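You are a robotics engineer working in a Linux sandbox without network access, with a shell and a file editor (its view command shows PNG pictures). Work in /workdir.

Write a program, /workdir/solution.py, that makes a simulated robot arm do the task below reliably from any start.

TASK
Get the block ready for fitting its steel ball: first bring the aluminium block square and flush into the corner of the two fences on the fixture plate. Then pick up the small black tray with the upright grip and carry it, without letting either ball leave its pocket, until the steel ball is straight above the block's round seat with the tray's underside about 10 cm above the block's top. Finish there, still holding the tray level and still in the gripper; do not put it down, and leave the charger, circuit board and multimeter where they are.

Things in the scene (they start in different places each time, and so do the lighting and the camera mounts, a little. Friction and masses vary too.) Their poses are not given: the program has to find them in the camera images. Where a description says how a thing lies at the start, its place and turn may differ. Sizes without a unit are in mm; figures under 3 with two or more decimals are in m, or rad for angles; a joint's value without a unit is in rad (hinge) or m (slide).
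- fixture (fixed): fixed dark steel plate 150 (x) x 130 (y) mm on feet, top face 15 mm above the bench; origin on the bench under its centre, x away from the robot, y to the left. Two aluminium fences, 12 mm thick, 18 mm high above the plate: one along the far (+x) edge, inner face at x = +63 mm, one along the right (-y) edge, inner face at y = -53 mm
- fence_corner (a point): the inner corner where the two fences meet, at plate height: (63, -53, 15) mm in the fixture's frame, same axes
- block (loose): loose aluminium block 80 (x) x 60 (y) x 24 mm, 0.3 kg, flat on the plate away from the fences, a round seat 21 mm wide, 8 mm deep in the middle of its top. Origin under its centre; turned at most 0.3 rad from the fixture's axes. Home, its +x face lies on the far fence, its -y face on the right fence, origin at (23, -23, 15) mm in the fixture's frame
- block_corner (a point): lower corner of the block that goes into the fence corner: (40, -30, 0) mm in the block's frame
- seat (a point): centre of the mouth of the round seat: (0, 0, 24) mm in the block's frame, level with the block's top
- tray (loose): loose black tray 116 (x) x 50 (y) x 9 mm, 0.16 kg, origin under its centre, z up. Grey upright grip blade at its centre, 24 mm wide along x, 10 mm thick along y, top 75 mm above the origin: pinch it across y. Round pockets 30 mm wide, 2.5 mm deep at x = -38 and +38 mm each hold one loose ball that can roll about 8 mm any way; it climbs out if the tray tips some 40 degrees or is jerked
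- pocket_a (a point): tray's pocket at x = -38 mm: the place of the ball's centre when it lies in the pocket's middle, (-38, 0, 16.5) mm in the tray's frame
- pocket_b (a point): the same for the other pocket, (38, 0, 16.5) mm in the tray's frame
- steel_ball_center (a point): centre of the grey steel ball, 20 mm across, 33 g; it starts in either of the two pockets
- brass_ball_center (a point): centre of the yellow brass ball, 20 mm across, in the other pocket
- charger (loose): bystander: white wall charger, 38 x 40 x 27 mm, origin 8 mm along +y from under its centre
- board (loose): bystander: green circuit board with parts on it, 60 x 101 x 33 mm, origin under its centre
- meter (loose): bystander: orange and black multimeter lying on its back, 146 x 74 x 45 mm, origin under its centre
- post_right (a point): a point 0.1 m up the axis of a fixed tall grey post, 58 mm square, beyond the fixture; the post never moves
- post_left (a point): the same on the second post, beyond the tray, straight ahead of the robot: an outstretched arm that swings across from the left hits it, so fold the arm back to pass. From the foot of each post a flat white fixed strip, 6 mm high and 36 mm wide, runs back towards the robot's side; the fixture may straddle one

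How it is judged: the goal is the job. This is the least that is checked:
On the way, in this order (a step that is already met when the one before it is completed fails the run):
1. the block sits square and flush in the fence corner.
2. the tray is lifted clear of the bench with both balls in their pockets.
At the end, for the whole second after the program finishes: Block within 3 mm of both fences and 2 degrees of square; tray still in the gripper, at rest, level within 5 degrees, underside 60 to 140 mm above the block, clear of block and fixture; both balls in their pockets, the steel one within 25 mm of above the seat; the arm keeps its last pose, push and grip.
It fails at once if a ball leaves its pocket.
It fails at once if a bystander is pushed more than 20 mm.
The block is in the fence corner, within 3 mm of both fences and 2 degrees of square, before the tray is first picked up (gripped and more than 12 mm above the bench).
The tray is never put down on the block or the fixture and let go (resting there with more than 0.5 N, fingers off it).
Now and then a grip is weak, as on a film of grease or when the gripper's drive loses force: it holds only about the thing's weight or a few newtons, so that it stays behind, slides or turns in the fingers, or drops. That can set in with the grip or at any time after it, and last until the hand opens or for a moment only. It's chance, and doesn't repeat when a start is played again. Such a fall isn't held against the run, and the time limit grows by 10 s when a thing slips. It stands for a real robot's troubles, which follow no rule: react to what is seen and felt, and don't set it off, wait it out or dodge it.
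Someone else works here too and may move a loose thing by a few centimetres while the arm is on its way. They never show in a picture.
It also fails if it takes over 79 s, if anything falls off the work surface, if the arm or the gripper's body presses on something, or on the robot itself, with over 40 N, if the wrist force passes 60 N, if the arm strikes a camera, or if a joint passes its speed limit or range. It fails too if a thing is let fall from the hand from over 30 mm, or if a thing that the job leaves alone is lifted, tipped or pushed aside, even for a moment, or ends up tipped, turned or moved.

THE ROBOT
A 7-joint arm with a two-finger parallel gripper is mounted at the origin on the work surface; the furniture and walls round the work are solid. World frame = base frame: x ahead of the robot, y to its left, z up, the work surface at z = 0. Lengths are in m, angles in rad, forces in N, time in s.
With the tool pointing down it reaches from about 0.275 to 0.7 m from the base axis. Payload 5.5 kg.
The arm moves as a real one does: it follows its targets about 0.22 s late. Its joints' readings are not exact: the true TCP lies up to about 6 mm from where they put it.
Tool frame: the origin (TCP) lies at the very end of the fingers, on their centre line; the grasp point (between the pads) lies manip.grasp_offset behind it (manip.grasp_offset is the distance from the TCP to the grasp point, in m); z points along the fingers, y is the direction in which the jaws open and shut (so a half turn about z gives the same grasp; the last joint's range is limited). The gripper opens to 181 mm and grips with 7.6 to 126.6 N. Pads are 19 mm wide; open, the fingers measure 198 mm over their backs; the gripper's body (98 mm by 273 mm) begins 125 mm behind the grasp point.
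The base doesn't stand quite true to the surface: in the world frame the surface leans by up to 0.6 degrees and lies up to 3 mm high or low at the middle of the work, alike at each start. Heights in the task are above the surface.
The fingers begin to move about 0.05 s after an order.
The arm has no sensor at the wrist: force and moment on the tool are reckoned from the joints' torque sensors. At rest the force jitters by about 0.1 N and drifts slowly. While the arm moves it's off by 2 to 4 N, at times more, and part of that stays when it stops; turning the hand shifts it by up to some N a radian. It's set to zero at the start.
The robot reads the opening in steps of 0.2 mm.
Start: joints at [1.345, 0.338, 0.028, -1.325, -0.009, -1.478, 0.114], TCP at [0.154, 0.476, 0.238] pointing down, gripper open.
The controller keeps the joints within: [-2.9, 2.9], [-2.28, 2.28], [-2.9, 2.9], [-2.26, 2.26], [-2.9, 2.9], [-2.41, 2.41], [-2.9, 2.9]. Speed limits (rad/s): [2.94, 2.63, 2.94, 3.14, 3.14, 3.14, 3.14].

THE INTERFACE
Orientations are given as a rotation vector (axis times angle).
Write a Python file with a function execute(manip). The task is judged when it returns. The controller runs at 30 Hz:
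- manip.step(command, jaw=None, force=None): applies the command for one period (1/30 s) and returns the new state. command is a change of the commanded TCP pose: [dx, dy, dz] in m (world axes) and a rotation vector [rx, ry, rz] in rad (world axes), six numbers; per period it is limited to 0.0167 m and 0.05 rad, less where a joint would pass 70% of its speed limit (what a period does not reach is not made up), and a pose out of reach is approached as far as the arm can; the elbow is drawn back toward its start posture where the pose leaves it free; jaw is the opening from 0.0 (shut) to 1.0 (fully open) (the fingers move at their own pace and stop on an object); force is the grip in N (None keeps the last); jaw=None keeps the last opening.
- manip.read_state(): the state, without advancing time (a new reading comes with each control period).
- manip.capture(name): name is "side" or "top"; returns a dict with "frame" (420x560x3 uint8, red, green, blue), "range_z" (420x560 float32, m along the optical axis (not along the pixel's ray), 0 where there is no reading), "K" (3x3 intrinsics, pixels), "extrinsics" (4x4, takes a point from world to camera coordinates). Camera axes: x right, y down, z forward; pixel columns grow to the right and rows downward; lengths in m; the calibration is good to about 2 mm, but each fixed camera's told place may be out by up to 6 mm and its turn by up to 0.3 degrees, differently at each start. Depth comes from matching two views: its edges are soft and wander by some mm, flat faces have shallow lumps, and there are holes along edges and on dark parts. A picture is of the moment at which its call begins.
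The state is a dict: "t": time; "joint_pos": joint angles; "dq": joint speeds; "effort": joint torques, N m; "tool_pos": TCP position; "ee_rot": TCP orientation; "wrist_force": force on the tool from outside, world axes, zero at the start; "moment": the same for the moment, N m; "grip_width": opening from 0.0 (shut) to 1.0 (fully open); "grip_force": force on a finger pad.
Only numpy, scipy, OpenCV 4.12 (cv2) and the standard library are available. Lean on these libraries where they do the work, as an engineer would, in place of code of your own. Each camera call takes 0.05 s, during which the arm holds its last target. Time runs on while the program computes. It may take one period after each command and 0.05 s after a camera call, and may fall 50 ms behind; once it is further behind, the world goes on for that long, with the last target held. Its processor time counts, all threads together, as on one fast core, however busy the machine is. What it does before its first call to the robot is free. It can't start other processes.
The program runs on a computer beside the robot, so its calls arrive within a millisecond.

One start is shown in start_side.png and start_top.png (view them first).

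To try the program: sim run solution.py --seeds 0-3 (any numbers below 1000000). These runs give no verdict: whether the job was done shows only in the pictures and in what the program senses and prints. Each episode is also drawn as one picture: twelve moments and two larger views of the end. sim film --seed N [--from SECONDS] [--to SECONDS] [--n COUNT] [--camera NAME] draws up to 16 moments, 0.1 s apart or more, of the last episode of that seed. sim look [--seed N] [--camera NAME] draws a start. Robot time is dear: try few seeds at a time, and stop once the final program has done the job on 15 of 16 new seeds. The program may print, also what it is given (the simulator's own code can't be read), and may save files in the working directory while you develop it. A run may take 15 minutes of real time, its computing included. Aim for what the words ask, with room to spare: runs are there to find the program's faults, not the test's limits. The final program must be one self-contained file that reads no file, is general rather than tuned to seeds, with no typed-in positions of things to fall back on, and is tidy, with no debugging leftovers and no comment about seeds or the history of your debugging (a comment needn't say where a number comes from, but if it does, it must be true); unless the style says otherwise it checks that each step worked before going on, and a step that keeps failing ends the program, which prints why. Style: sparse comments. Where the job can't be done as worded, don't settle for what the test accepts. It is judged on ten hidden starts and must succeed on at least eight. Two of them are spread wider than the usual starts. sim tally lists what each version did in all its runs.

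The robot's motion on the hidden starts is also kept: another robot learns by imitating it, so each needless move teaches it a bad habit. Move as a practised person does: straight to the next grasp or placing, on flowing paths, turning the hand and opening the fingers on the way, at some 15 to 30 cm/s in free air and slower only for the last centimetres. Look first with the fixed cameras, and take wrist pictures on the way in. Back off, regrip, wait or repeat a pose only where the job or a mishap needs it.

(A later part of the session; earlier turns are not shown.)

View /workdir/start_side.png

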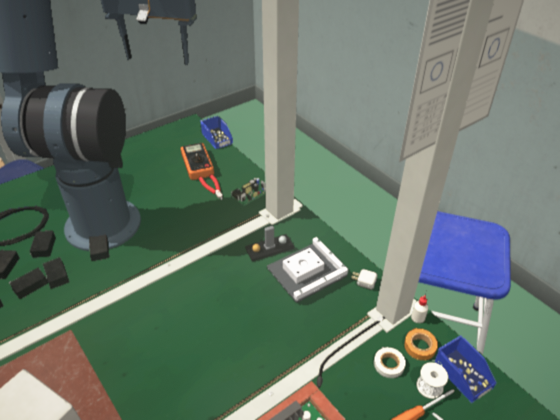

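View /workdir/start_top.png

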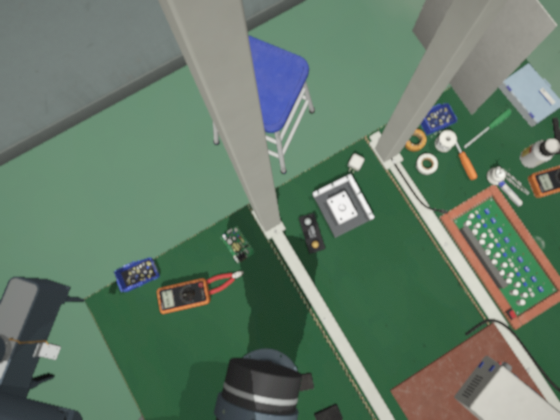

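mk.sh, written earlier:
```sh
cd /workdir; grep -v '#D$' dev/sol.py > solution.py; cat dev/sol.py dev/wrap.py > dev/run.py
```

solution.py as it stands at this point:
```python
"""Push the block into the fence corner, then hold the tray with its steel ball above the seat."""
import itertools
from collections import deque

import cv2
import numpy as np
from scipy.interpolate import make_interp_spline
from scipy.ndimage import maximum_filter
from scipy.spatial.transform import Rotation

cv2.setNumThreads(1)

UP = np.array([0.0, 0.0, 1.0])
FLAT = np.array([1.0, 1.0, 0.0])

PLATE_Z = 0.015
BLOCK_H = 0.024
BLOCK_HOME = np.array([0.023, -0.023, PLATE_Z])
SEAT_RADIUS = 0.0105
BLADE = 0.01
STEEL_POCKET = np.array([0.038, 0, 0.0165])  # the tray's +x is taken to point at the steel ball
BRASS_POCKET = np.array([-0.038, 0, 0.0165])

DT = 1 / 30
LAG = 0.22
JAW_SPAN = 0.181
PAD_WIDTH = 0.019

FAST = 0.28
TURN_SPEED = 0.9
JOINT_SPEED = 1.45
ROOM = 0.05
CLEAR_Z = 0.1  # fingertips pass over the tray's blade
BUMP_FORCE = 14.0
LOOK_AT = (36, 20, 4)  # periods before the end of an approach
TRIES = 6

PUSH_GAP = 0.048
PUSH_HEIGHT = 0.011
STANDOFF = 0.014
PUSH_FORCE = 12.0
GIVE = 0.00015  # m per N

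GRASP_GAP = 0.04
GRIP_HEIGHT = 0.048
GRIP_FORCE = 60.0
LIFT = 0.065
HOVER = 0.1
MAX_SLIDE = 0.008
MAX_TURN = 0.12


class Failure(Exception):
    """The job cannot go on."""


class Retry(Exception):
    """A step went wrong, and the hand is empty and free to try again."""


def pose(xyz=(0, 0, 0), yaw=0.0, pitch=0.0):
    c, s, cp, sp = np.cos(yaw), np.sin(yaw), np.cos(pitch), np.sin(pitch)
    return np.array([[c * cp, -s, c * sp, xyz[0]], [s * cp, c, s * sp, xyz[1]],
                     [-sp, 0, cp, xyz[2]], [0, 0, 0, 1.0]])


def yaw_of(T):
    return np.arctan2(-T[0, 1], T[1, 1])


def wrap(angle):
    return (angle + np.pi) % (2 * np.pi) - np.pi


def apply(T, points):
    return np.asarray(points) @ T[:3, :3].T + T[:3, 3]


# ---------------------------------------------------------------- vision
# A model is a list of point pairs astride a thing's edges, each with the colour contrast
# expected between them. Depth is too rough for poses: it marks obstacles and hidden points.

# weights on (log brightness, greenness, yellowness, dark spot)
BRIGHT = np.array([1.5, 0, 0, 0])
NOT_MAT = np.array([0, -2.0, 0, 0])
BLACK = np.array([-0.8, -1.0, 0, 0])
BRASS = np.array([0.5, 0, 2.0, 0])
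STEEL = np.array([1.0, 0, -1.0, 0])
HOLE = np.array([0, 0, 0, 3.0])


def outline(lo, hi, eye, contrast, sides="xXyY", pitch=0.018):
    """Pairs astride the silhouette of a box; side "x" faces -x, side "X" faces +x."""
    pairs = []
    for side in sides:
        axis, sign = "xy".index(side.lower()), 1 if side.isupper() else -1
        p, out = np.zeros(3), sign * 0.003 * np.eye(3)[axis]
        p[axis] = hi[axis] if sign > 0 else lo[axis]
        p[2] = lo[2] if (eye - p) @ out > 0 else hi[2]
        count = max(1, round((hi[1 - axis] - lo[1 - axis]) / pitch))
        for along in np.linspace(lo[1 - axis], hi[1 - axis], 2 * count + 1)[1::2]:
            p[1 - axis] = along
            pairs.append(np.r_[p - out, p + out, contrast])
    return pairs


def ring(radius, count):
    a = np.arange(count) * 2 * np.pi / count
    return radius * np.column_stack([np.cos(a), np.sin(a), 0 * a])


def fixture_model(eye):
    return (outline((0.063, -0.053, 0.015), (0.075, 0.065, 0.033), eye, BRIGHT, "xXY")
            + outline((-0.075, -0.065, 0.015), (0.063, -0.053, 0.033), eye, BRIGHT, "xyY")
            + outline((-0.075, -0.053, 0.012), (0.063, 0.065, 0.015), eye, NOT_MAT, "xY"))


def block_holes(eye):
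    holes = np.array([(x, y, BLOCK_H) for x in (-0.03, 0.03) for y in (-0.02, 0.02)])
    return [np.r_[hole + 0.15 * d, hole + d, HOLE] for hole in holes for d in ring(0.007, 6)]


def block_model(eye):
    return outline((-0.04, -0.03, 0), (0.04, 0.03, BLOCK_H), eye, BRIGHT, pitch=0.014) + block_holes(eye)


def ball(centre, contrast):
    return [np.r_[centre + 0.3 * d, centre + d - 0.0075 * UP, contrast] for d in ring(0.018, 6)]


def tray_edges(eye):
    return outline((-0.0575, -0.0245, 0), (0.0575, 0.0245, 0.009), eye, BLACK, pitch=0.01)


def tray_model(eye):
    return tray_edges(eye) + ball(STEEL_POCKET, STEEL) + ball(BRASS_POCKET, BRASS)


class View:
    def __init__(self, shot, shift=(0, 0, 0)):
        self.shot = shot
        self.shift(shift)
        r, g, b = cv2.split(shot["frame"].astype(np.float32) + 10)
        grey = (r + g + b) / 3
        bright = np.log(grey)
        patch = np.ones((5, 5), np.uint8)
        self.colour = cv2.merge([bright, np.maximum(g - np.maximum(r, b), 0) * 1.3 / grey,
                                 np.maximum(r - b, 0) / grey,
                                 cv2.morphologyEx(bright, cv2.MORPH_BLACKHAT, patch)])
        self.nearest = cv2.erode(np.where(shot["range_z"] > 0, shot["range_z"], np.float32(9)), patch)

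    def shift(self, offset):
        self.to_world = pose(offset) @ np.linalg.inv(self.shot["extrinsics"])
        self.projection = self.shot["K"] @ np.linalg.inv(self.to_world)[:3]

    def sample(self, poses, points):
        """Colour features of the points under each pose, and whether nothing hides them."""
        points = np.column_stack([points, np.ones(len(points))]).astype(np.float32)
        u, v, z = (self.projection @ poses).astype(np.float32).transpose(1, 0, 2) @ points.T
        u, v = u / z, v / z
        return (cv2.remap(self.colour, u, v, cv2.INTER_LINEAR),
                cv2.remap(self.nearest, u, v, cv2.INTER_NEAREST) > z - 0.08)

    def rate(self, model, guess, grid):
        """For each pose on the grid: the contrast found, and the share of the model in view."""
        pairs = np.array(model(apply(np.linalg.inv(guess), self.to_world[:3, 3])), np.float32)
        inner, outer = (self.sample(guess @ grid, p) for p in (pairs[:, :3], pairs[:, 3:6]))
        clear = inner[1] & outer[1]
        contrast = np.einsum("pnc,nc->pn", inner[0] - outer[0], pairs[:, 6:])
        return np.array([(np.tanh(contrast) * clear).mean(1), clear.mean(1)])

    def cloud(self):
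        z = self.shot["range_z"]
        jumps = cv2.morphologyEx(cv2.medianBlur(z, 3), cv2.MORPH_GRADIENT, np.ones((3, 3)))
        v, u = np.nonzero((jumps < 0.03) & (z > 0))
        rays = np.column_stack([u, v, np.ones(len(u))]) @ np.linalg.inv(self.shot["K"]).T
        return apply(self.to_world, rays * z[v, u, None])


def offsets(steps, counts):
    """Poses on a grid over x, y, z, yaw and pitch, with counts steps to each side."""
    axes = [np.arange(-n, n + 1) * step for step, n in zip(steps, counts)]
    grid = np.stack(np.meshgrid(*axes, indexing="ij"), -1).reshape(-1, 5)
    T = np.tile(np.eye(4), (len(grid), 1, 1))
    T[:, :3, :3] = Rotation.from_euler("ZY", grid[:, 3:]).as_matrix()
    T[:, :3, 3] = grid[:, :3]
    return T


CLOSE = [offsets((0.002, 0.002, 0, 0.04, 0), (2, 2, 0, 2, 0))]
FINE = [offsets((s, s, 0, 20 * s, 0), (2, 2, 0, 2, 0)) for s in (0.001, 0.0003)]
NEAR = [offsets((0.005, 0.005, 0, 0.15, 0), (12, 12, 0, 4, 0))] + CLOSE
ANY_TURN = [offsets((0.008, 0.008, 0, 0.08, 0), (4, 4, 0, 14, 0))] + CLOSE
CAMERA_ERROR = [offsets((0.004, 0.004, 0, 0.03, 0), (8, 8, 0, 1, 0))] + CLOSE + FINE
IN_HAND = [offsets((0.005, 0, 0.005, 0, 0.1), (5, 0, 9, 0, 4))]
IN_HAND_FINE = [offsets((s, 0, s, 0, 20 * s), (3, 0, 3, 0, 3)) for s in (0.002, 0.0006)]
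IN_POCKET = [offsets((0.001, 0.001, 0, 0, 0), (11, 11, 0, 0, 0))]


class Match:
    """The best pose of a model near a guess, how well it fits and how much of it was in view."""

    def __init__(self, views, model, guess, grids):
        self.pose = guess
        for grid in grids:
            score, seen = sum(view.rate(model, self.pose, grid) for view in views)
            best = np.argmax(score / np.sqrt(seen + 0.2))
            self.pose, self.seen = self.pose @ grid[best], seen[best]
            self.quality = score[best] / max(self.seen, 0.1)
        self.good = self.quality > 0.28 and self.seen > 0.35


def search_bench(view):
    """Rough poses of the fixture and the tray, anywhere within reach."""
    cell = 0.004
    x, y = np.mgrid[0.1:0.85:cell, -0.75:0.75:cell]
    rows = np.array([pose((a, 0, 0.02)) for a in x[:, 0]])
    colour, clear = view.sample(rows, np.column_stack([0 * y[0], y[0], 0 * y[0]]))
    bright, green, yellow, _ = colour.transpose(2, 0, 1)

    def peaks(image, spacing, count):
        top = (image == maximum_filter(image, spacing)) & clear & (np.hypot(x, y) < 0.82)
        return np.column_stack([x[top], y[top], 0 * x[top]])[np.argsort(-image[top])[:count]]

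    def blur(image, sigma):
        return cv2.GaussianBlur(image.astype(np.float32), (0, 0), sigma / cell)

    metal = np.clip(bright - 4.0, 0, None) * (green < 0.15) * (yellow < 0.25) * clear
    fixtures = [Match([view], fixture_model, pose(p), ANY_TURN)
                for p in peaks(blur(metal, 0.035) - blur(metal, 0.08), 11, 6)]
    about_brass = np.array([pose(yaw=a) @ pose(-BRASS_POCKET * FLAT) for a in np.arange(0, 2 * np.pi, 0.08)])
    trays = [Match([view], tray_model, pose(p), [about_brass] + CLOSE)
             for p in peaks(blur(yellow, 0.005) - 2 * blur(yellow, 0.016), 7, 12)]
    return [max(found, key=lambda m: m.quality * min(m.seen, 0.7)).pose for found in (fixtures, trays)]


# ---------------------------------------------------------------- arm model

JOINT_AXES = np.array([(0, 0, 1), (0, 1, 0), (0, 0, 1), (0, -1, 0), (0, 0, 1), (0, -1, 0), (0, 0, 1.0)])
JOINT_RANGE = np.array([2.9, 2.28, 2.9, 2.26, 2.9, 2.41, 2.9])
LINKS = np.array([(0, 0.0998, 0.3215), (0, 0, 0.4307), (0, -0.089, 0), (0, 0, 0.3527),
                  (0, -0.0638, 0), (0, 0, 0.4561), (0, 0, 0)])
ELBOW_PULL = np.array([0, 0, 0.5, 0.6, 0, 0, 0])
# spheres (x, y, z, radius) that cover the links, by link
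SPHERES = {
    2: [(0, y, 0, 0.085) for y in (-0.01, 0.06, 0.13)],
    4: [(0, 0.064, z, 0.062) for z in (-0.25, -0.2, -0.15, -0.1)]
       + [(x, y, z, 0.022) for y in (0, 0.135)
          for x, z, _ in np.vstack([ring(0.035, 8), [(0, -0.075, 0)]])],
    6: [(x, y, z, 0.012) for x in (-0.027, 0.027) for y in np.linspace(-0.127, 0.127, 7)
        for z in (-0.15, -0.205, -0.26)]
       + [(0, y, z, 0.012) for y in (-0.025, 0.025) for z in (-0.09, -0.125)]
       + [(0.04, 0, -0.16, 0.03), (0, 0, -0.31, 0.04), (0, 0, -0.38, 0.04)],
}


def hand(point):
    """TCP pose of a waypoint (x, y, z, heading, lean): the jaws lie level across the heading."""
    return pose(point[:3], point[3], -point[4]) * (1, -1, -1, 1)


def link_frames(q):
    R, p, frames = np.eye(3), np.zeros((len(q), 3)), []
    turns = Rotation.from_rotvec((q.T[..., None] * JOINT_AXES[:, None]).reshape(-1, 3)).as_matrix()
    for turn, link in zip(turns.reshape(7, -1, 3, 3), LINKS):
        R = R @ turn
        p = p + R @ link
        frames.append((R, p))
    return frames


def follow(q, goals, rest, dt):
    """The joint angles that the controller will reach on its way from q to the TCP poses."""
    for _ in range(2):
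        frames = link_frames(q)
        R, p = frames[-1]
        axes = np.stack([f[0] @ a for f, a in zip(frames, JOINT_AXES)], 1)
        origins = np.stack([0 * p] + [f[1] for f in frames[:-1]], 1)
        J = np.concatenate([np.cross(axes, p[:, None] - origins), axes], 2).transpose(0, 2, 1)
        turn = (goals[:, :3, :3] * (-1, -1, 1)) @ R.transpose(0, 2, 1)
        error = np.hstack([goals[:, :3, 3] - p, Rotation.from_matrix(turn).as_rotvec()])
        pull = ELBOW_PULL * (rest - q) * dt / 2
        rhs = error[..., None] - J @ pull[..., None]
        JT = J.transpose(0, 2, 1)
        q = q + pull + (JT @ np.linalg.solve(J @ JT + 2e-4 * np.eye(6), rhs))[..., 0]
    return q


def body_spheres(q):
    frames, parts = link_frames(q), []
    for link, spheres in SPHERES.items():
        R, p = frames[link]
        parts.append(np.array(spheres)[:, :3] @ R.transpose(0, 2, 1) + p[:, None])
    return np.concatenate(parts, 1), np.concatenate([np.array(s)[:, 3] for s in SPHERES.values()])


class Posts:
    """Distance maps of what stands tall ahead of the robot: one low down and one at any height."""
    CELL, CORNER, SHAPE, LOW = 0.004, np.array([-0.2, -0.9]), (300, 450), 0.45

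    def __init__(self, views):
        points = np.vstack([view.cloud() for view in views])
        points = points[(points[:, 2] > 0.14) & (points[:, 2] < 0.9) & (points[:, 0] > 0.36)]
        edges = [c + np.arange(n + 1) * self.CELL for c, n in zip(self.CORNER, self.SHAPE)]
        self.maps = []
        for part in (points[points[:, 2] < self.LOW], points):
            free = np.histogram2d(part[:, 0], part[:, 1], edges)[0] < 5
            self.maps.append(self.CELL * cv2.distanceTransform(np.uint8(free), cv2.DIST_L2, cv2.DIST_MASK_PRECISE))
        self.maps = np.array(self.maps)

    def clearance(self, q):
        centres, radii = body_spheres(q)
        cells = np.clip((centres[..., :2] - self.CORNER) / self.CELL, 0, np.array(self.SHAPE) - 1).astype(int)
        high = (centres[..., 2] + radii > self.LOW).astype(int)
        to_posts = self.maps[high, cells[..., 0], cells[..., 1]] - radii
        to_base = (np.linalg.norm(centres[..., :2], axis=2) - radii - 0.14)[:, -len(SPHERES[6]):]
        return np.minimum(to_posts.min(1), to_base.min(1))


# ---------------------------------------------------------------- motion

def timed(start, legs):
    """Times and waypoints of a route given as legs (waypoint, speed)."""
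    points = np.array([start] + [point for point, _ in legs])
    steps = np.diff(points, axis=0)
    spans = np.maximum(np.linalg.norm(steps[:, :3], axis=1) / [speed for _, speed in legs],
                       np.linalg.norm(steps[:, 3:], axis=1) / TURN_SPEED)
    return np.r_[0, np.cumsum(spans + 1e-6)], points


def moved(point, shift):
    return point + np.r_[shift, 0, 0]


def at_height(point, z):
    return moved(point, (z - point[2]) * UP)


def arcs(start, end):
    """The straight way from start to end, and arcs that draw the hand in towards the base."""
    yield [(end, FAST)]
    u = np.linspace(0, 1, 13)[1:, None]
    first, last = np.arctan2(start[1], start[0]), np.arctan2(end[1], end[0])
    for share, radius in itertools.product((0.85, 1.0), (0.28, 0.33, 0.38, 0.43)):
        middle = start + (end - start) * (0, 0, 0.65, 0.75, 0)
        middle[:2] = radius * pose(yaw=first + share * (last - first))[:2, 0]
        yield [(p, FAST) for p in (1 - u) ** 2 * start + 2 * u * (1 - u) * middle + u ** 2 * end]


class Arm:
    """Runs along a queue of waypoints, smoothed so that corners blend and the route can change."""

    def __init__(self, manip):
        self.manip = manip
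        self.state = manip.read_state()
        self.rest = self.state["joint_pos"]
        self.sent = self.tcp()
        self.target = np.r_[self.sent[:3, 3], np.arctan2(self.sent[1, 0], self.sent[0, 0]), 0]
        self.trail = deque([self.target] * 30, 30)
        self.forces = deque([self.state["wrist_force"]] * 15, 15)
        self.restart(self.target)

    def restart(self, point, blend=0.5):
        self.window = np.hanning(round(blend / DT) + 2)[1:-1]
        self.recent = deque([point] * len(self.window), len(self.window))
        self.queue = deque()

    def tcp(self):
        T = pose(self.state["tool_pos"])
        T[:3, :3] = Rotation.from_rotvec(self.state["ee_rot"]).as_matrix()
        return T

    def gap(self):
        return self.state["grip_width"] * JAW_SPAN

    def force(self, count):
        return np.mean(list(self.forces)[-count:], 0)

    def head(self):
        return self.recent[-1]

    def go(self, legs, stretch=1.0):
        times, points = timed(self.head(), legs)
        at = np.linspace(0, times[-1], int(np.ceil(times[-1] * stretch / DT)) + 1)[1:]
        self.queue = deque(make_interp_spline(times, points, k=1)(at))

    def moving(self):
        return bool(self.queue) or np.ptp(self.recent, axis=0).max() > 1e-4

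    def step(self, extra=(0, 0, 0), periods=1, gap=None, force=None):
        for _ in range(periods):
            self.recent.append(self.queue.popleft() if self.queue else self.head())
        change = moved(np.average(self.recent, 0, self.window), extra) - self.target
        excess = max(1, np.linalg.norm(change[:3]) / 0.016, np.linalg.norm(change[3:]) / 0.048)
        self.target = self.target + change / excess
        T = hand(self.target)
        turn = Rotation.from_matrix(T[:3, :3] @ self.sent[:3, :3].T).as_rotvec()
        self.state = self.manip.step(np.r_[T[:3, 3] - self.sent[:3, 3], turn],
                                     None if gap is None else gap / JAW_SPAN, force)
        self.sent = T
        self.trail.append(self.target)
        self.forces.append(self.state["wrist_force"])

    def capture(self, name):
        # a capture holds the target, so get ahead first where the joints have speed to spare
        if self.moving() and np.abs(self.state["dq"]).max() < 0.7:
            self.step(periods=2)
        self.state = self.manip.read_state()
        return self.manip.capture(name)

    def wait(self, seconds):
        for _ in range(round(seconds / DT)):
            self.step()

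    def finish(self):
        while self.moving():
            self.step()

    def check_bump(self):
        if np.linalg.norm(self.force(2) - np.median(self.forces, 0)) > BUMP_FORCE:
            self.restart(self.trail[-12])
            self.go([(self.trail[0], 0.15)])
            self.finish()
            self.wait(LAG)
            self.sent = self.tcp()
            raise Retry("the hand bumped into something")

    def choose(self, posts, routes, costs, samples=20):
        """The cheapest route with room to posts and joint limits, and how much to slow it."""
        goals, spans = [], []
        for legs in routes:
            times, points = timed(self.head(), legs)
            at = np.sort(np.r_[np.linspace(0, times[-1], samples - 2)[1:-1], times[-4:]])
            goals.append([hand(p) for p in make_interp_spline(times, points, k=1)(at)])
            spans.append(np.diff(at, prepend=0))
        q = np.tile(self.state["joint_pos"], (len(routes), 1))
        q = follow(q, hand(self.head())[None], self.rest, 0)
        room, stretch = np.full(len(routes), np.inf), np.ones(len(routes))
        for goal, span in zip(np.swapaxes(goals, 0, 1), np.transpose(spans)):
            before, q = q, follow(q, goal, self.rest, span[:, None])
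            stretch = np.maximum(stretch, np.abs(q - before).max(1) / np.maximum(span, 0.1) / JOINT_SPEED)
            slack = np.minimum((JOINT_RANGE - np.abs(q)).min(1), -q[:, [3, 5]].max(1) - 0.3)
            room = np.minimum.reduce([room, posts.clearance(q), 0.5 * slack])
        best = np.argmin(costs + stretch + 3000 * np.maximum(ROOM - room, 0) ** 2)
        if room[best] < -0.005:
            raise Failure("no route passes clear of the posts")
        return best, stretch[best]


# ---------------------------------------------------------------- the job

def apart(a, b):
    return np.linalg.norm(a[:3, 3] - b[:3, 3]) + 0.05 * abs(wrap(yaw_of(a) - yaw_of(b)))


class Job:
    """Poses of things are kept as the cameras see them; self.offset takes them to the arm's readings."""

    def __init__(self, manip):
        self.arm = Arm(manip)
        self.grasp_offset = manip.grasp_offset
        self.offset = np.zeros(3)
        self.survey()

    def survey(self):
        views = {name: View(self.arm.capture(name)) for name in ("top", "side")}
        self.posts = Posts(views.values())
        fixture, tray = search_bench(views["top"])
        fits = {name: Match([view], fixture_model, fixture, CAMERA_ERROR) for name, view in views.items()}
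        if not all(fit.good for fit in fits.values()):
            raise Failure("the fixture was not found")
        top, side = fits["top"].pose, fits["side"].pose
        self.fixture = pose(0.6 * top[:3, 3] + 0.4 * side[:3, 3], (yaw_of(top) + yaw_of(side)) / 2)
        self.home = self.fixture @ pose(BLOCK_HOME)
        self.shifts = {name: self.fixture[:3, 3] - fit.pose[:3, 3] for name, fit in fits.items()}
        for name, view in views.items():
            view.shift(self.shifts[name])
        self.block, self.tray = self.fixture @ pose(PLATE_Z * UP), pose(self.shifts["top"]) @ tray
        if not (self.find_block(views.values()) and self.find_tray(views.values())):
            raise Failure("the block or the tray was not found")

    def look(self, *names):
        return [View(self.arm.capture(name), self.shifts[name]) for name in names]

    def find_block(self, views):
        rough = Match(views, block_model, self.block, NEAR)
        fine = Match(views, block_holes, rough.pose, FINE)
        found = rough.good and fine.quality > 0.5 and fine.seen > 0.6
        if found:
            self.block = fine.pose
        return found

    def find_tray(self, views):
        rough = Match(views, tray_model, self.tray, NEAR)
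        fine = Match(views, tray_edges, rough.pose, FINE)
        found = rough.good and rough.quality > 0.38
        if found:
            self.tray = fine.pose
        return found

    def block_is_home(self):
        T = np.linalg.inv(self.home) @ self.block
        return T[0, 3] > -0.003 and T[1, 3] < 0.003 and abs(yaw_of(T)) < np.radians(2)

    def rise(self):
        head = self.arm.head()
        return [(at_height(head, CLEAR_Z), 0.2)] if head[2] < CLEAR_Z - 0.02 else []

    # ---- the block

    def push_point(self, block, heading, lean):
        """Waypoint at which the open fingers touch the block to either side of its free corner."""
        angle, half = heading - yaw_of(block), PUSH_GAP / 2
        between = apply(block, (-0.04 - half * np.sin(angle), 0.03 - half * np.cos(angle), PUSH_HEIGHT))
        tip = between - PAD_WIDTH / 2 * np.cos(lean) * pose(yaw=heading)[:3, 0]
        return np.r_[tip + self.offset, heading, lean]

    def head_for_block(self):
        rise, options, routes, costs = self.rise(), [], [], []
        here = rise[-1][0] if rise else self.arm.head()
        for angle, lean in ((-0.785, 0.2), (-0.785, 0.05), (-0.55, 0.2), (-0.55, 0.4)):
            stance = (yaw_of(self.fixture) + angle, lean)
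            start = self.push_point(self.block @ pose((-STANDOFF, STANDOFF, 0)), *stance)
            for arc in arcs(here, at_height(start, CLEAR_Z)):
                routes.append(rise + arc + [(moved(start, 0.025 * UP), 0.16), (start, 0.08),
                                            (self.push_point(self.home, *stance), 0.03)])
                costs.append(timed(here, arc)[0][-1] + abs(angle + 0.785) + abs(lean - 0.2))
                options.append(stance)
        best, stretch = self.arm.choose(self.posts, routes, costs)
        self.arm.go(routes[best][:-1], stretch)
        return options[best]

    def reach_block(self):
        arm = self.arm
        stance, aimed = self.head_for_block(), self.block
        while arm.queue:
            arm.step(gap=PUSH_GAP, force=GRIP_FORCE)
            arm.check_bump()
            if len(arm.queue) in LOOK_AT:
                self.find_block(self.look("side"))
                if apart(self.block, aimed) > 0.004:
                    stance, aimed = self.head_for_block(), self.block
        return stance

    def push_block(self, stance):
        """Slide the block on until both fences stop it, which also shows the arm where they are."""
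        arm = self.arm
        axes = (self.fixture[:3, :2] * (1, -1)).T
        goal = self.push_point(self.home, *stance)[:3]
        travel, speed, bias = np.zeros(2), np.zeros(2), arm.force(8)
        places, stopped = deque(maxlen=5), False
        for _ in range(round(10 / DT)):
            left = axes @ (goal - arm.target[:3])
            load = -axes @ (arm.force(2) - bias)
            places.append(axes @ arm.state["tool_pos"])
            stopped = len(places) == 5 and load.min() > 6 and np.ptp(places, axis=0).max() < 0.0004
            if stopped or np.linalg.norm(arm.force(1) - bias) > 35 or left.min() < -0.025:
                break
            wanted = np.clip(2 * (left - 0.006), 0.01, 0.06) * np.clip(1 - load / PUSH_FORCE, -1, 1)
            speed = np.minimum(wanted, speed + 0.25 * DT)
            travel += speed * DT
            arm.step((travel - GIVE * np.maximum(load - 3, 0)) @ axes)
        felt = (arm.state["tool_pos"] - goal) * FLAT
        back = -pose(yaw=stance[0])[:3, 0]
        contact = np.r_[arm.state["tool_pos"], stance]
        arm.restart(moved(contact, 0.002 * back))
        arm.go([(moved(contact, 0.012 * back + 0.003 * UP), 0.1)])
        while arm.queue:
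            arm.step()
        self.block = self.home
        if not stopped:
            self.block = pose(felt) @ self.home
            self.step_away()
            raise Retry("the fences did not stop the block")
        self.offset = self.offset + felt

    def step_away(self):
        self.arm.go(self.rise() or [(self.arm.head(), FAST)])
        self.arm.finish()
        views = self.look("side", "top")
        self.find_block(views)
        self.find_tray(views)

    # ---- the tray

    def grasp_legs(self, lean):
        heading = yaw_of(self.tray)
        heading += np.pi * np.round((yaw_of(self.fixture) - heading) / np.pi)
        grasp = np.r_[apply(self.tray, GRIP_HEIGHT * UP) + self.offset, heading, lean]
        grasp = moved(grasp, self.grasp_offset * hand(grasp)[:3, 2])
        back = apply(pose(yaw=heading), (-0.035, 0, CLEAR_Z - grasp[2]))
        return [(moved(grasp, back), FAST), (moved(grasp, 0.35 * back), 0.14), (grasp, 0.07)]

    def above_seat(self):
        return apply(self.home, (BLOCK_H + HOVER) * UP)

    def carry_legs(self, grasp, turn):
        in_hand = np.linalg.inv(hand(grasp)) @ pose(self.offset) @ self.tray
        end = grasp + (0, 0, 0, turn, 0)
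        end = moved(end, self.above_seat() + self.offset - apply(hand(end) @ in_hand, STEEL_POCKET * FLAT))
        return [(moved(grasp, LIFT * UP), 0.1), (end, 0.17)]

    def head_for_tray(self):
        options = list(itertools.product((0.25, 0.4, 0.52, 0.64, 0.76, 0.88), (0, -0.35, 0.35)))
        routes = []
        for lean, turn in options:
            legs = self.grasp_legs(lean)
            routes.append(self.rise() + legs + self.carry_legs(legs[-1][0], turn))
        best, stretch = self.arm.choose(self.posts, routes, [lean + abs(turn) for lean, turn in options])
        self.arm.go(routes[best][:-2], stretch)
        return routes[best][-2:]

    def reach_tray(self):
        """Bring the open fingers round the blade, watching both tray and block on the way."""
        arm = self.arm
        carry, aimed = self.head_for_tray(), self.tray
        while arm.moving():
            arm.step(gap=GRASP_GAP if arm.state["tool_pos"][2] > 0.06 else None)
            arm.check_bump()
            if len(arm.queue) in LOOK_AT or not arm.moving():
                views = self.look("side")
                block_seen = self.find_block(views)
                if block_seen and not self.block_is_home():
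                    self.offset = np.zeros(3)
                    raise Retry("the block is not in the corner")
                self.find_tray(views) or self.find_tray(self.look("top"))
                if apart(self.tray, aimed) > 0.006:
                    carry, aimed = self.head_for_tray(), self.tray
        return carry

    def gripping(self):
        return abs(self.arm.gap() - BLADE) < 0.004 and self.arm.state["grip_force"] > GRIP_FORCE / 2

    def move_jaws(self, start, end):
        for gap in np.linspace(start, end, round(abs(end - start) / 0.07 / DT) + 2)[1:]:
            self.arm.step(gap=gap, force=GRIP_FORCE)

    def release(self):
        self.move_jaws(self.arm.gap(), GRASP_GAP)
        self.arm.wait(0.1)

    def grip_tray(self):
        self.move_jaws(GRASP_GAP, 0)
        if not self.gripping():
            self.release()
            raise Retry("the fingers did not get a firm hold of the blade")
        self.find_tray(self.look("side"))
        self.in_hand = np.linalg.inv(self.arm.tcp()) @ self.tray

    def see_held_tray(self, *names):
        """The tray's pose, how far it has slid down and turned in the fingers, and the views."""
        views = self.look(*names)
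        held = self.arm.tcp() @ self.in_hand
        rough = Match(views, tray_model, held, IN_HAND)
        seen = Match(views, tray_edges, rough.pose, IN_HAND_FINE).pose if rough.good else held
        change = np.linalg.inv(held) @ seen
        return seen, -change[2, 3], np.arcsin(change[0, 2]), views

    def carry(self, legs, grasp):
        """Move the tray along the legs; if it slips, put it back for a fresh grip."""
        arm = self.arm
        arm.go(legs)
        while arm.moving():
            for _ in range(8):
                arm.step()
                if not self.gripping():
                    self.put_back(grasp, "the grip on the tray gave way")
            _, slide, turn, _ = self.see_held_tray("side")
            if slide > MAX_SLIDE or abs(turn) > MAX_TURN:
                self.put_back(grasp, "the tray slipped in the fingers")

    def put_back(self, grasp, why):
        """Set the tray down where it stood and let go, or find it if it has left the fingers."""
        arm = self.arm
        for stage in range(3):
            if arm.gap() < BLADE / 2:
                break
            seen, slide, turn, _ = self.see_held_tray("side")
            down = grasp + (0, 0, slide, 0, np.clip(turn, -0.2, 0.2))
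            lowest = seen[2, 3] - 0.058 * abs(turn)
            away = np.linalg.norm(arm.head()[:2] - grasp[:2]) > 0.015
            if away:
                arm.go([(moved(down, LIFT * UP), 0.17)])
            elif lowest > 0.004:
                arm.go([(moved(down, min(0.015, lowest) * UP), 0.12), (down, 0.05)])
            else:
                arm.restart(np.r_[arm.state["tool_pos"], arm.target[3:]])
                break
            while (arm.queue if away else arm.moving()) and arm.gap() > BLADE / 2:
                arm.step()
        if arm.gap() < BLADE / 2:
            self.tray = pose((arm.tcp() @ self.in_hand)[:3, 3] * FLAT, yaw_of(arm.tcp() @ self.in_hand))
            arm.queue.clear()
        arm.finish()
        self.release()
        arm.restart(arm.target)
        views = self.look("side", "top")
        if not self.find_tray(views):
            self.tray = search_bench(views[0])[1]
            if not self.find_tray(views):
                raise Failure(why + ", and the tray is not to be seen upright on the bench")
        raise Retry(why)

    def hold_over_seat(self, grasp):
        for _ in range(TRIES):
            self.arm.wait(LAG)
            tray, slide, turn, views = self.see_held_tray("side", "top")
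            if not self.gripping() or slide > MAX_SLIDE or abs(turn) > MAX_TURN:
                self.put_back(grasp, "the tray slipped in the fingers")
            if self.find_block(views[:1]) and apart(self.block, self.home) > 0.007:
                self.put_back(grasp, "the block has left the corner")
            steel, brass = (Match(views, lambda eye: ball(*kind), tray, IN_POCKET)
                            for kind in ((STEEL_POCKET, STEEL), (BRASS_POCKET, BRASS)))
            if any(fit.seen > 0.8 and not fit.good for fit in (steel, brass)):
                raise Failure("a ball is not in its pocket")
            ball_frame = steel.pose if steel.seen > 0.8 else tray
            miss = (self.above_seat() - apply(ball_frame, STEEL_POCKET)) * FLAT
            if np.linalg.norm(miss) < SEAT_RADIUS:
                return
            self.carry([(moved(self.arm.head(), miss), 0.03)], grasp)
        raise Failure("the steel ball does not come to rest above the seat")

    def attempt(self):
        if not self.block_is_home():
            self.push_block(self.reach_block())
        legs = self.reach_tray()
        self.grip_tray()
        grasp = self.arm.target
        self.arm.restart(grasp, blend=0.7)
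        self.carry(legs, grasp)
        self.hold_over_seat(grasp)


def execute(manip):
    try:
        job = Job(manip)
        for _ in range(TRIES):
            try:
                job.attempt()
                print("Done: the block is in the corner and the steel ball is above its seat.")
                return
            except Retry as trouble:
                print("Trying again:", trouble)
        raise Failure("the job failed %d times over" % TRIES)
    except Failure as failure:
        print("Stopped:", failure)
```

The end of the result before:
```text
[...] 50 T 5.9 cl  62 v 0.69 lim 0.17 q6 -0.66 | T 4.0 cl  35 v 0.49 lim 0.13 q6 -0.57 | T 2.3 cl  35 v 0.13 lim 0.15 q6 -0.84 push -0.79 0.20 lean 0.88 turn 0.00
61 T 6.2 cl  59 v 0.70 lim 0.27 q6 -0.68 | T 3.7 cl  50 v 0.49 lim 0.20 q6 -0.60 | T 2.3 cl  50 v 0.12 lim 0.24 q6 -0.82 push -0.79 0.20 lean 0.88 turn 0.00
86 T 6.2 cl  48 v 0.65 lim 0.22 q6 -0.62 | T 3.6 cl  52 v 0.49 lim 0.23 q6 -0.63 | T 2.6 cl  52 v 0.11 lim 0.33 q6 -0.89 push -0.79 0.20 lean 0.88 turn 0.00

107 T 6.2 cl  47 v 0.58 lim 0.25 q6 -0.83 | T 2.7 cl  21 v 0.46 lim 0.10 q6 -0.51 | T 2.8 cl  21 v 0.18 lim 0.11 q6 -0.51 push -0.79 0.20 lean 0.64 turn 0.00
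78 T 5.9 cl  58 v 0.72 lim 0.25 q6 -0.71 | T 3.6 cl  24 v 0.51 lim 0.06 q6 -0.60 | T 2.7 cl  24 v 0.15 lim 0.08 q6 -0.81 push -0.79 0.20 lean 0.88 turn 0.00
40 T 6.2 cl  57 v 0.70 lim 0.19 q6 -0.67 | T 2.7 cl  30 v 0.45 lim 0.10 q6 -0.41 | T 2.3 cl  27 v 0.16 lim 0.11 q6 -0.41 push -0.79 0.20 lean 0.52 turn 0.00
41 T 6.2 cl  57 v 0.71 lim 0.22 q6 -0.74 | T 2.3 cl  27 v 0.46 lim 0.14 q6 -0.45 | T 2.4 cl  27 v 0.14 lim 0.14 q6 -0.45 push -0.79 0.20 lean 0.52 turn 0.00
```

```bash
cd /workdir; python3 - <<'E'
s=open('dev/sol.py').read()
s=s.replace('''        if self.moving() and np.abs(self.state["dq"]).max() < 0.7:''','''        pace = np.linalg.norm(self.trail[-1] - self.trail[-2]) / DT
        if self.moving() and pace < 0.2 and np.abs(self.state["dq"]).max() < 0.7:''')
s=s.replace("samples=20","samples=28")
open('dev/sol.py','w').write(s)
E
sh dev/mk.sh; cd dev; OMP_NUM_THREADS=1 python3 fake.py > f.txt; wc -l f.txt; for k in "7 -r" 5 16; do sort -n -k$k f.txt | head -3;echo; done; cd ..; sim run dev/run.py --seeds 1-2;  sim run dev/run.py --seeds 78
```

```text
104 f.txt
75 T 6.5 cl  47 v 0.52 lim 0.24 q6 -0.75 | T 2.2 cl  50 v 0.14 lim 0.59 q6 -0.75 | T 2.5 cl  48 v 0.12 lim 0.60 q6 -0.75 push -0.79 0.20 lean 0.25 turn 0.00
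44 T 6.6 cl  49 v 0.51 lim 0.23 q6 -0.76 | T 2.6 cl  51 v 0.33 lim 0.45 q6 -0.77 | T 2.3 cl  51 v 0.15 lim 0.45 q6 -0.85 push -0.79 0.20 lean 0.52 turn 0.00
79 T 5.9 cl  61 v 0.50 lim 0.18 q6 -0.69 | T 2.7 cl  67 v 0.33 lim 0.41 q6 -0.72 | T 2.4 cl  67 v 0.14 lim 0.41 q6 -0.81 push -0.79 0.20 lean 0.40 turn 0.00

2 T 6.3 cl  35 v 0.43 lim 0.25 q6 -0.70 | T 2.4 cl  48 v 0.44 lim 0.30 q6 -0.61 | T 2.2 cl  45 v 0.18 lim 0.30 q6 -0.61 push -0.79 0.20 lean 0.40 turn 0.00
89 T 6.2 cl  35 v 0.41 lim 0.25 q6 -0.43 | T 2.5 cl  50 v 0.47 lim 0.33 q6 -0.49 | T 2.6 cl  61 v 0.21 lim 0.33 q6 -0.81 push -0.55 0.40 lean 0.40 turn -0.35
47 T 6.3 cl  36 v 0.43 lim 0.25 q6 -0.73 | T 2.6 cl  38 v 0.46 lim 0.36 q6 -0.75 | T 2.2 cl  56 v 0.16 lim 0.37 q6 -0.75 push -0.79 0.20 lean 0.52 turn 0.00

107 T 6.3 cl  47 v 0.43 lim 0.25 q6 -0.83 | T 2.7 cl  21 v 0.46 lim 0.10 q6 -0.51 | T 2.8 cl  21 v 0.18 lim 0.11 q6 -0.51 push -0.79 0.20 lean 0.64 turn 0.00
78 T 6.0 cl  58 v 0.44 lim 0.25 q6 -0.71 | T 3.8 cl  24 v 0.48 lim 0.06 q6 -0.60 | T 2.7 cl  24 v 0.15 lim 0.08 q6 -0.81 push -0.79 0.20 lean 0.88 turn 0.00
41 T 6.3 cl  57 v 0.45 lim 0.22 q6 -0.74 | T 2.6 cl  27 v 0.42 lim 0.14 q6 -0.45 | T 2.4 cl  27 v 0.14 lim 0.14 q6 -0.45 push -0.79 0.20 lean 0.52 turn 0.00

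seed 1: stopped at 29.43 s: the program stopped with an error, or used up its computing time (29.43 s, 0.15 s of it while the program computed)
  peaks (forces smoothed over 0.04 s; joint_speed as a share of its limit): {'wrist_N': 20.91, 'joint_speed': 0.46}
  printed:
    Traceback (most recent call last):
      File "/workdir/dev/run.py", line 775, in execute
        pickle.dump((r.log,r.caps),open(name,'wb'))
        ~~~~~~~~~~~^^^^^^^^^^^^^^^^^^^^^^^^^^^^^^^^
    OSError: [Errno 27] File too large
    0.05 B q 0.60 0.68 seen 2.00 moved 21.8 [-30.3  35.7] -8.3
    0.05 T q 0.56 0.48 seen 2.00 [ 0.3 -0.3] -0.8
    shifts {'top': array([ 0.0025, -0.0043,  0.    ]), 'side': array([-0.0037,  0.0065,  0.    ])} [ 0.4522 -0.3465] [ 0.5426 -0.1133]
    choose 0 0.059 1.0
    2.68 B q 0.75 0.94 seen 1.00 moved 0.7 [-30.4  35. ] -8.3
    3.27 B q 0.75 0.94 seen 1.00 moved 0.0 [-30.4  35. ] -8.3
    3.88 B q 0.75 0.94 seen 1.00 moved 0.0 [-30.4  35. ] -8.3
    7.50 felt [0.0057 0.0029] [8.5573 9.4595] True
    choose 15 0.049 1.35
    Trying again: the hand bumped into something
    choose 15 0.049 1.37
    10.67 B q 0.64 0.94 seen 1.00 moved 0.7 [-0.6 -0.3] -0.0
    10.67 T q 0.57 0.52 seen 0.76 [-0.  -0.6] -0.5
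    11.25 B q 0.64 0.95 seen 1.00 moved 0.3 [-0.3 -0.3] -0.0
    11.25 T q 0.60 0.58 seen 0.62 [0. 0.] 0.0
    11.87 B q 0.65 0.95 seen 1.00 moved 0.0 [-0.3 -0.3] -0.0
    11.87 T q 0.58 0.47 seen 0.29 [-0.6  0.4] -1.9
    11.95 T q 0.51 0.42 seen 0.88 [1.  2.4] 0.3
    12.47 B q 0.65 0.95 seen 1.00 moved 0.0 [-0.3 -0.3] -0.0
    12.47 T q 0.44 0.43 seen 0.26 [ 0.5 -6.1] 5.3
    12.52 T q 0.46 0.35 seen 0.91 [-1. -0.] -0.3
    13.17 T q 0.55 0.47 seen 0.26 [0.8 0.9] -5.5
    13.52 H z 0.001 q 0.55 seen 0.28 [ 0.  0. -0.] -0.0 60.0 9.6
    13.87 H z 0.011 q 0.53 seen 0.28 [-0.  0.  0.] 0.0 60.0 9.6
    14.22 H z 0.043 q 0.52 seen 0.26 [-0. -0. -0.] -0.0 60.0 9.6
    14.57 H z 0.069 q 0.48 seen 0.24 [-0. -0.  0.] 0.0 60.0 9.6
    14.92 H z 0.085 q 0.52 seen 0.28 [ 0.  0. -0.] -0.0 60.0 9.6
    15.27 H z 0.099 q 0.53 seen 0.35 [-0.  0.  0.] 0.0 60.0 9.6
    15.62 H z 0.112 q 0.52 seen 0.41 [4.5 0.  1.5] 8.2 60.0 9.6
    15.62 put back the tray slipped in the fingers 0.00964852908648529 59.9980366230011
    15.67 H z 0.114 q 0.48 seen 0.43 [3.6 0.  1.4] 8.2 60.0 9.6
    17.42 H z 0.084 q 0.68 seen 0.37 [ 3.4  0.  -2.4] 5.9 60.0 9.6
    18.83 H z 0.004 q 0.63 seen 0.37 [ 1.  -0.  -9.8] -0.9 60.0 9.6
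    19.50 T q 0.48 0.40 seen 1.24 [1. 2.] -1.1
    Trying again: the tray slipped in the fingers
    choose 15 0.045 1.0
    19.98 B q 0.65 0.95 seen 1.00 moved 0.3 [-0.6 -0.3] -0.0
    19.98 T q 0.61 0.60 seen 0.26 [ 0.6 -0.9] -0.7
    20.03 T q 0.47 0.39 seen 0.88 [1.  0.7] 1.5
    20.58 B q 0.64 0.95 seen 1.00 moved 0.0 [-0.6 -0.3] -0.0
    20.58 T q 0.58 0.61 seen 0.56 [-0.6 -3. ] 0.8
    21.17 B q 0.64 0.95 seen 1.00 moved 0.0 [-0.6 -0.3] -0.0
    21.17 T q 0.59 0.61 seen 0.26 [-0.4  2.6] -3.4
    21.22 T q 0.41 0.31 seen 0.82 [0.7 3.3] -2.3
    21.87 T q 0.63 0.61 seen 0.26 [-1.5  0.3] -1.6
    22.02 put back the grip on the tray gave way 0.009889742313647424 19.02532696723938
    22.05 H z -0.000 q 0.61 seen 0.30 [ 0.  0. -0.] -0.0 9.7 9.9
    22.72 T q 0.47 0.40 seen 1.15 [-1.3  1. ] -2.3
    Trying again: the grip on the tray gave way
    choose 15 0.042 1.0
    23.23 B q 0.64 0.95 seen 1.00 moved 0.3 [-0.3 -0.3] -0.0
    23.23 T q 0.60 0.58 seen 0.26 [-0.3 -3.5] 2.6
    23.28 T q 0.42 0.32 seen 0.68 [ 0.8 -6.4] 7.6
    choose 15 0.056 1.0
    23.53 B q 0.65 0.95 seen 1.00 moved 0.0 [-0.3 -0.3] -0.0
    23.53 T q 0.60 0.63 seen 0.62 [0.1 3.7] -5.2
    choose 15 0.045 1.0
    23.68 B q 0.65 0.94 seen 1.00 moved 0.0 [-0.3 -0.3] -0.0
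    23.68 T q 0.61 0.62 seen 0.68 [-0.3 -0.3] -0.7
    24.30 B q 0.65 0.95 seen 1.00 moved 0.3 [-0.6 -0.3] -0.0
    24.30 T q 0.59 0.58 seen 0.44 [-0.3 -0.4] 1.6
    24.88 B q 0.64 0.94 seen 1.00 moved 0.0 [-0.6 -0.3] -0.0
    24.88 T q 0.58 0.61 seen 0.26 [-1.   2.5] -5.6
    24.93 T q 0.45 0.38 seen 0.88 [0.  3.2] -1.9
    25.58 T q 0.61 0.62 seen 0.26 [-1.  -3.3] -1.1
    25.93 H z -0.000 q 0.56 seen 0.28 [-0. -0.  0.] -0.0 60.0 9.6
    26.28 H z 0.009 q 0.62 seen 0.30 [ 0. -0. -0.] 0.0 60.0 9.6
    26.63 H z 0.042 q 0.60 seen 0.28 [-0.  0.  0.] -0.0 60.0 9.6
    26.98 H z 0.068 q 0.56 seen 0.26 [ 0. -0.  0.] -0.0 60.0 9.6
    27.33 H z 0.085 q 0.50 seen 0.30 [0. 0. 0.] -0.0 60.0 9.6
    27.68 H z 0.098 q 0.55 seen 0.35 [-0.  0.  0.] -0.0 60.0 9.6
    28.03 H z 0.111 q 0.52 seen 0.43 [ 6.2 -0.   1.3] 5.9 60.0 9.6
    28.38 H z 0.125 q 0.55 seen 0.39 [ 3.4  0.  -3. ] -1.1 60.0 9.6
    28.73 H z 0.136 q 0.62 seen 0.43 [3.1 0.  1. ] 3.7 60.0 9.6
    29.05 H z 0.139 q 0.68 seen 0.43 [1.4 0.  0. ] 0.9 60.0 9.6
    29.38 H z 0.138 q 0.46 seen 1.30 [1.2 0.  0.6] -0.2 60.0 9.6
    29.38 B q 0.54 0.84 seen 0.67 moved 1.1 [-0.2 -0.6] 0.7
    balls 0.7369184494018555 2.0 0.6063678503036499 0.8333333333333334 miss [ 0.0021  0.0057 -0.    ] [ 0.0009  0.0001 -0.0168]
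    Done: the block is in the corner and the steel ball is above its seat.
    /workdir/dev/logs/218257330.pkl
seed 2: ran (18.96 s, 0.12 s of it while the program computed)
  peaks (forces smoothed over 0.04 s; joint_speed as a share of its limit): {'wrist_N': 22.35, 'joint_speed': 0.41}
  printed:
    0.05 B q 0.56 0.54 seen 2.00 moved 25.7 [-31.4  32.5] -14.9
    0.05 T q 0.47 0.41 seen 2.00 [1.6 1. ] 0.0
    shifts {'top': array([-0.0005,  0.0028,  0.    ]), 'side': array([ 0.0007, -0.0042,  0.    ])} [ 0.5153 -0.301 ] [ 0.4739 -0.1798]
    choose 24 0.044 1.0
    2.62 B q 0.67 0.74 seen 1.00 moved 0.7 [-31.8  32. ] -14.9
    3.21 B q 0.64 0.71 seen 1.00 moved 0.0 [-31.8  32. ] -14.9
    3.83 B q 0.60 0.65 seen 1.00 moved 0.0 [-31.8  32. ] -14.9
    6.97 felt [-0.0001 -0.0012] [9.457  8.5744] True
    choose 3 0.047 1.04
    7.51 B q 0.51 0.76 seen 1.00 moved 5.1 [-1.6  1.3] 3.4
    Trying again: the block is not in the corner
    choose 18 0.085 1.0
    7.66 B q 0.54 0.73 seen 1.00 moved 0.0 [-1.6  1.3] 3.4
    8.28 B q 0.52 0.70 seen 1.00 moved 0.6 [-1.6  1. ] 3.8
    10.49 felt [0.0006 0.0007] [ 8.2961 11.2174] True
    choose 3 0.049 1.07
    Trying again: the hand bumped into something
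    choose 3 0.049 1.09
    12.03 B q 0.47 0.69 seen 1.00 moved 2.3 [-1.3 -1. ] 0.8
    12.03 T q 0.30 0.30 seen 0.29 [ 5. 40.] -8.6
    12.07 T q 0.59 0.45 seen 0.35 [-0.  0.] 0.3
    12.66 B q 0.52 0.68 seen 1.00 moved 0.6 [-1.3 -0.7] 0.5
    12.66 T q 0.51 0.50 seen 0.65 [0.3 1.6] -0.3
    13.28 B q 0.51 0.66 seen 1.00 moved 0.0 [-1.3 -0.7] 0.5
    13.28 T q 0.46 0.41 seen 0.91 [-0.  -1.7] -0.3
    13.86 B q 0.48 0.62 seen 1.00 moved 0.3 [-1.3 -0.7] 0.8
    13.86 T q 0.53 0.50 seen 0.71 [-0.6  0.6] -1.5
    14.51 T q 0.45 0.45 seen 0.71 [ 0.  -0.7] 0.3
    14.86 H z 0.001 q 0.49 seen 0.74 [-0.   0.   0.6] 1.4 60.0 9.6
    15.21 H z 0.010 q 0.43 seen 0.76 [0.6 0.  1.2] 1.6 60.0 9.6
    15.56 H z 0.043 q 0.52 seen 0.80 [0. 0. 2.] 1.4 60.0 9.6
    15.91 H z 0.075 q 0.42 seen 0.80 [1.  0.  1.8] 1.4 60.0 9.6
    16.26 H z 0.100 q 0.45 seen 0.72 [1.4 0.  2. ] 1.6 60.0 9.6
    16.61 H z 0.123 q 0.42 seen 0.74 [2.  0.  2.6] 1.6 60.0 9.6
    16.96 H z 0.140 q 0.51 seen 0.70 [1.4 0.  1.4] 0.7 60.0 9.6
    17.27 H z 0.141 q 0.53 seen 0.67 [ 1.4 -0.   1.4] 2.3 60.0 9.6
    17.61 H z 0.140 q 0.51 seen 0.80 [1.4 0.  1.4] 1.6 60.0 9.6
    17.61 B q 0.47 0.66 seen 1.00 moved 0.0 [-1.3 -0.7] 0.8
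    balls 0.725734531879425 1.0 0.9167685806751251 0.6666666666666666 miss [-0.0078 -0.001  -0.    ] [ 0.0002  0.0001 -0.0182]
    Done: the block is in the corner and the steel ball is above its seat.
    /workdir/dev/logs/218245218.pkl
seed 1 drawn, picture: /workdir/pics/film_8_1.png
seed 2 drawn, picture: /workdir/pics/film_8_2.png
2 run
seed 78: ran (17.3 s, 0.18 s of it while the program computed)
  peaks (forces smoothed over 0.04 s; joint_speed as a share of its limit): {'wrist_N': 34.22, 'joint_speed': 0.47}
  printed:
    0.05 B q 0.47 0.63 seen 2.00 moved 18.7 [-29.  23.] -14.6
    0.05 T q 0.51 0.44 seen 2.00 [ 0.7 -1. ] 0.0
    shifts {'top': array([-0.0037,  0.0023,  0.    ]), 'side': array([ 0.0055, -0.0035,  0.    ])} [ 0.4417 -0.2988] [ 0.5427 -0.0899]
    choose 2 0.056 1.0
    2.57 B q 0.61 0.92 seen 1.00 moved 0.4 [-29.1  22.6] -14.6
    3.15 B q 0.61 0.93 seen 1.00 moved 0.0 [-29.1  22.6] -14.6
    3.77 B q 0.60 0.92 seen 1.00 moved 0.6 [-28.9  22.5] -14.9
    6.88 felt [ 0.0024 -0.0012] [ 7.5529 16.4607] True
    choose 15 0.012 1.76
    Trying again: the hand bumped into something
    choose 15 0.012 1.77
    10.05 B q 0.61 0.89 seen 1.00 moved 2.0 [-2.  0.] 0.0
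    10.05 T q 0.63 0.56 seen 0.91 [ 0.  -0.3] 0.0
    10.67 B q 0.59 0.89 seen 1.00 moved 0.0 [-2.  0.] 0.0
    10.67 T q 0.59 0.54 seen 1.00 [0.3 0.3] -0.3
    11.22 B q 0.59 0.89 seen 1.00 moved 0.0 [-2.  0.] 0.0
    11.22 T q 0.64 0.59 seen 0.76 [ 0.3 -0.3] 0.5
    11.80 B q 0.60 0.89 seen 1.00 moved 0.0 [-2.  0.] 0.0
    11.80 T q 0.64 0.62 seen 0.59 [-0.3  0.3] -0.3
    12.45 T q 0.57 0.52 seen 0.65 [0.3 3.3] -0.8
    12.80 H z 0.000 q 0.59 seen 0.57 [0.6 0.  0. ] 0.7 60.0 9.6
    13.15 H z 0.010 q 0.51 seen 0.61 [-0.   0.  -1.4] 0.7 60.0 9.6
    13.50 H z 0.043 q 0.54 seen 0.63 [-0.6 -0.  -0.6] -0.7 60.0 9.6
    13.85 H z 0.070 q 0.53 seen 0.63 [-2.  0.  0.] -0.7 60.0 9.6
    14.20 H z 0.088 q 0.49 seen 0.63 [-2. -0.  0.] -1.4 60.0 9.6
    14.55 H z 0.104 q 0.51 seen 0.70 [-2.6  0.  -0.6] -2.3 60.0 9.6
    14.90 H z 0.118 q 0.52 seen 0.76 [-2.  0. -0.] -0.9 60.0 9.6
    15.25 H z 0.133 q 0.58 seen 0.76 [-2.  -0.  -0.6] -1.4 60.0 9.6
    15.57 H z 0.138 q 0.63 seen 0.72 [-3.  0. -0.] -0.7 60.0 9.6
    15.90 H z 0.138 q 0.44 seen 1.46 [-3.6  0.  -0. ] -0.7 60.0 9.6
    15.90 B q 0.58 0.89 seen 1.00 moved 1.3 [-2.6 -0.3] 0.7
    balls 0.7197506129741669 2.0 0.9502926170825958 0.3333333333333333 miss [ 0.0051  0.0019 -0.    ] [ 0.0037 -0.0029 -0.0164]
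    Done: the block is in the corner and the steel ball is above its seat.
    /workdir/dev/logs/218296628.pkl
seed 78 drawn, picture: /workdir/pics/film_9_78.png
1 run
```

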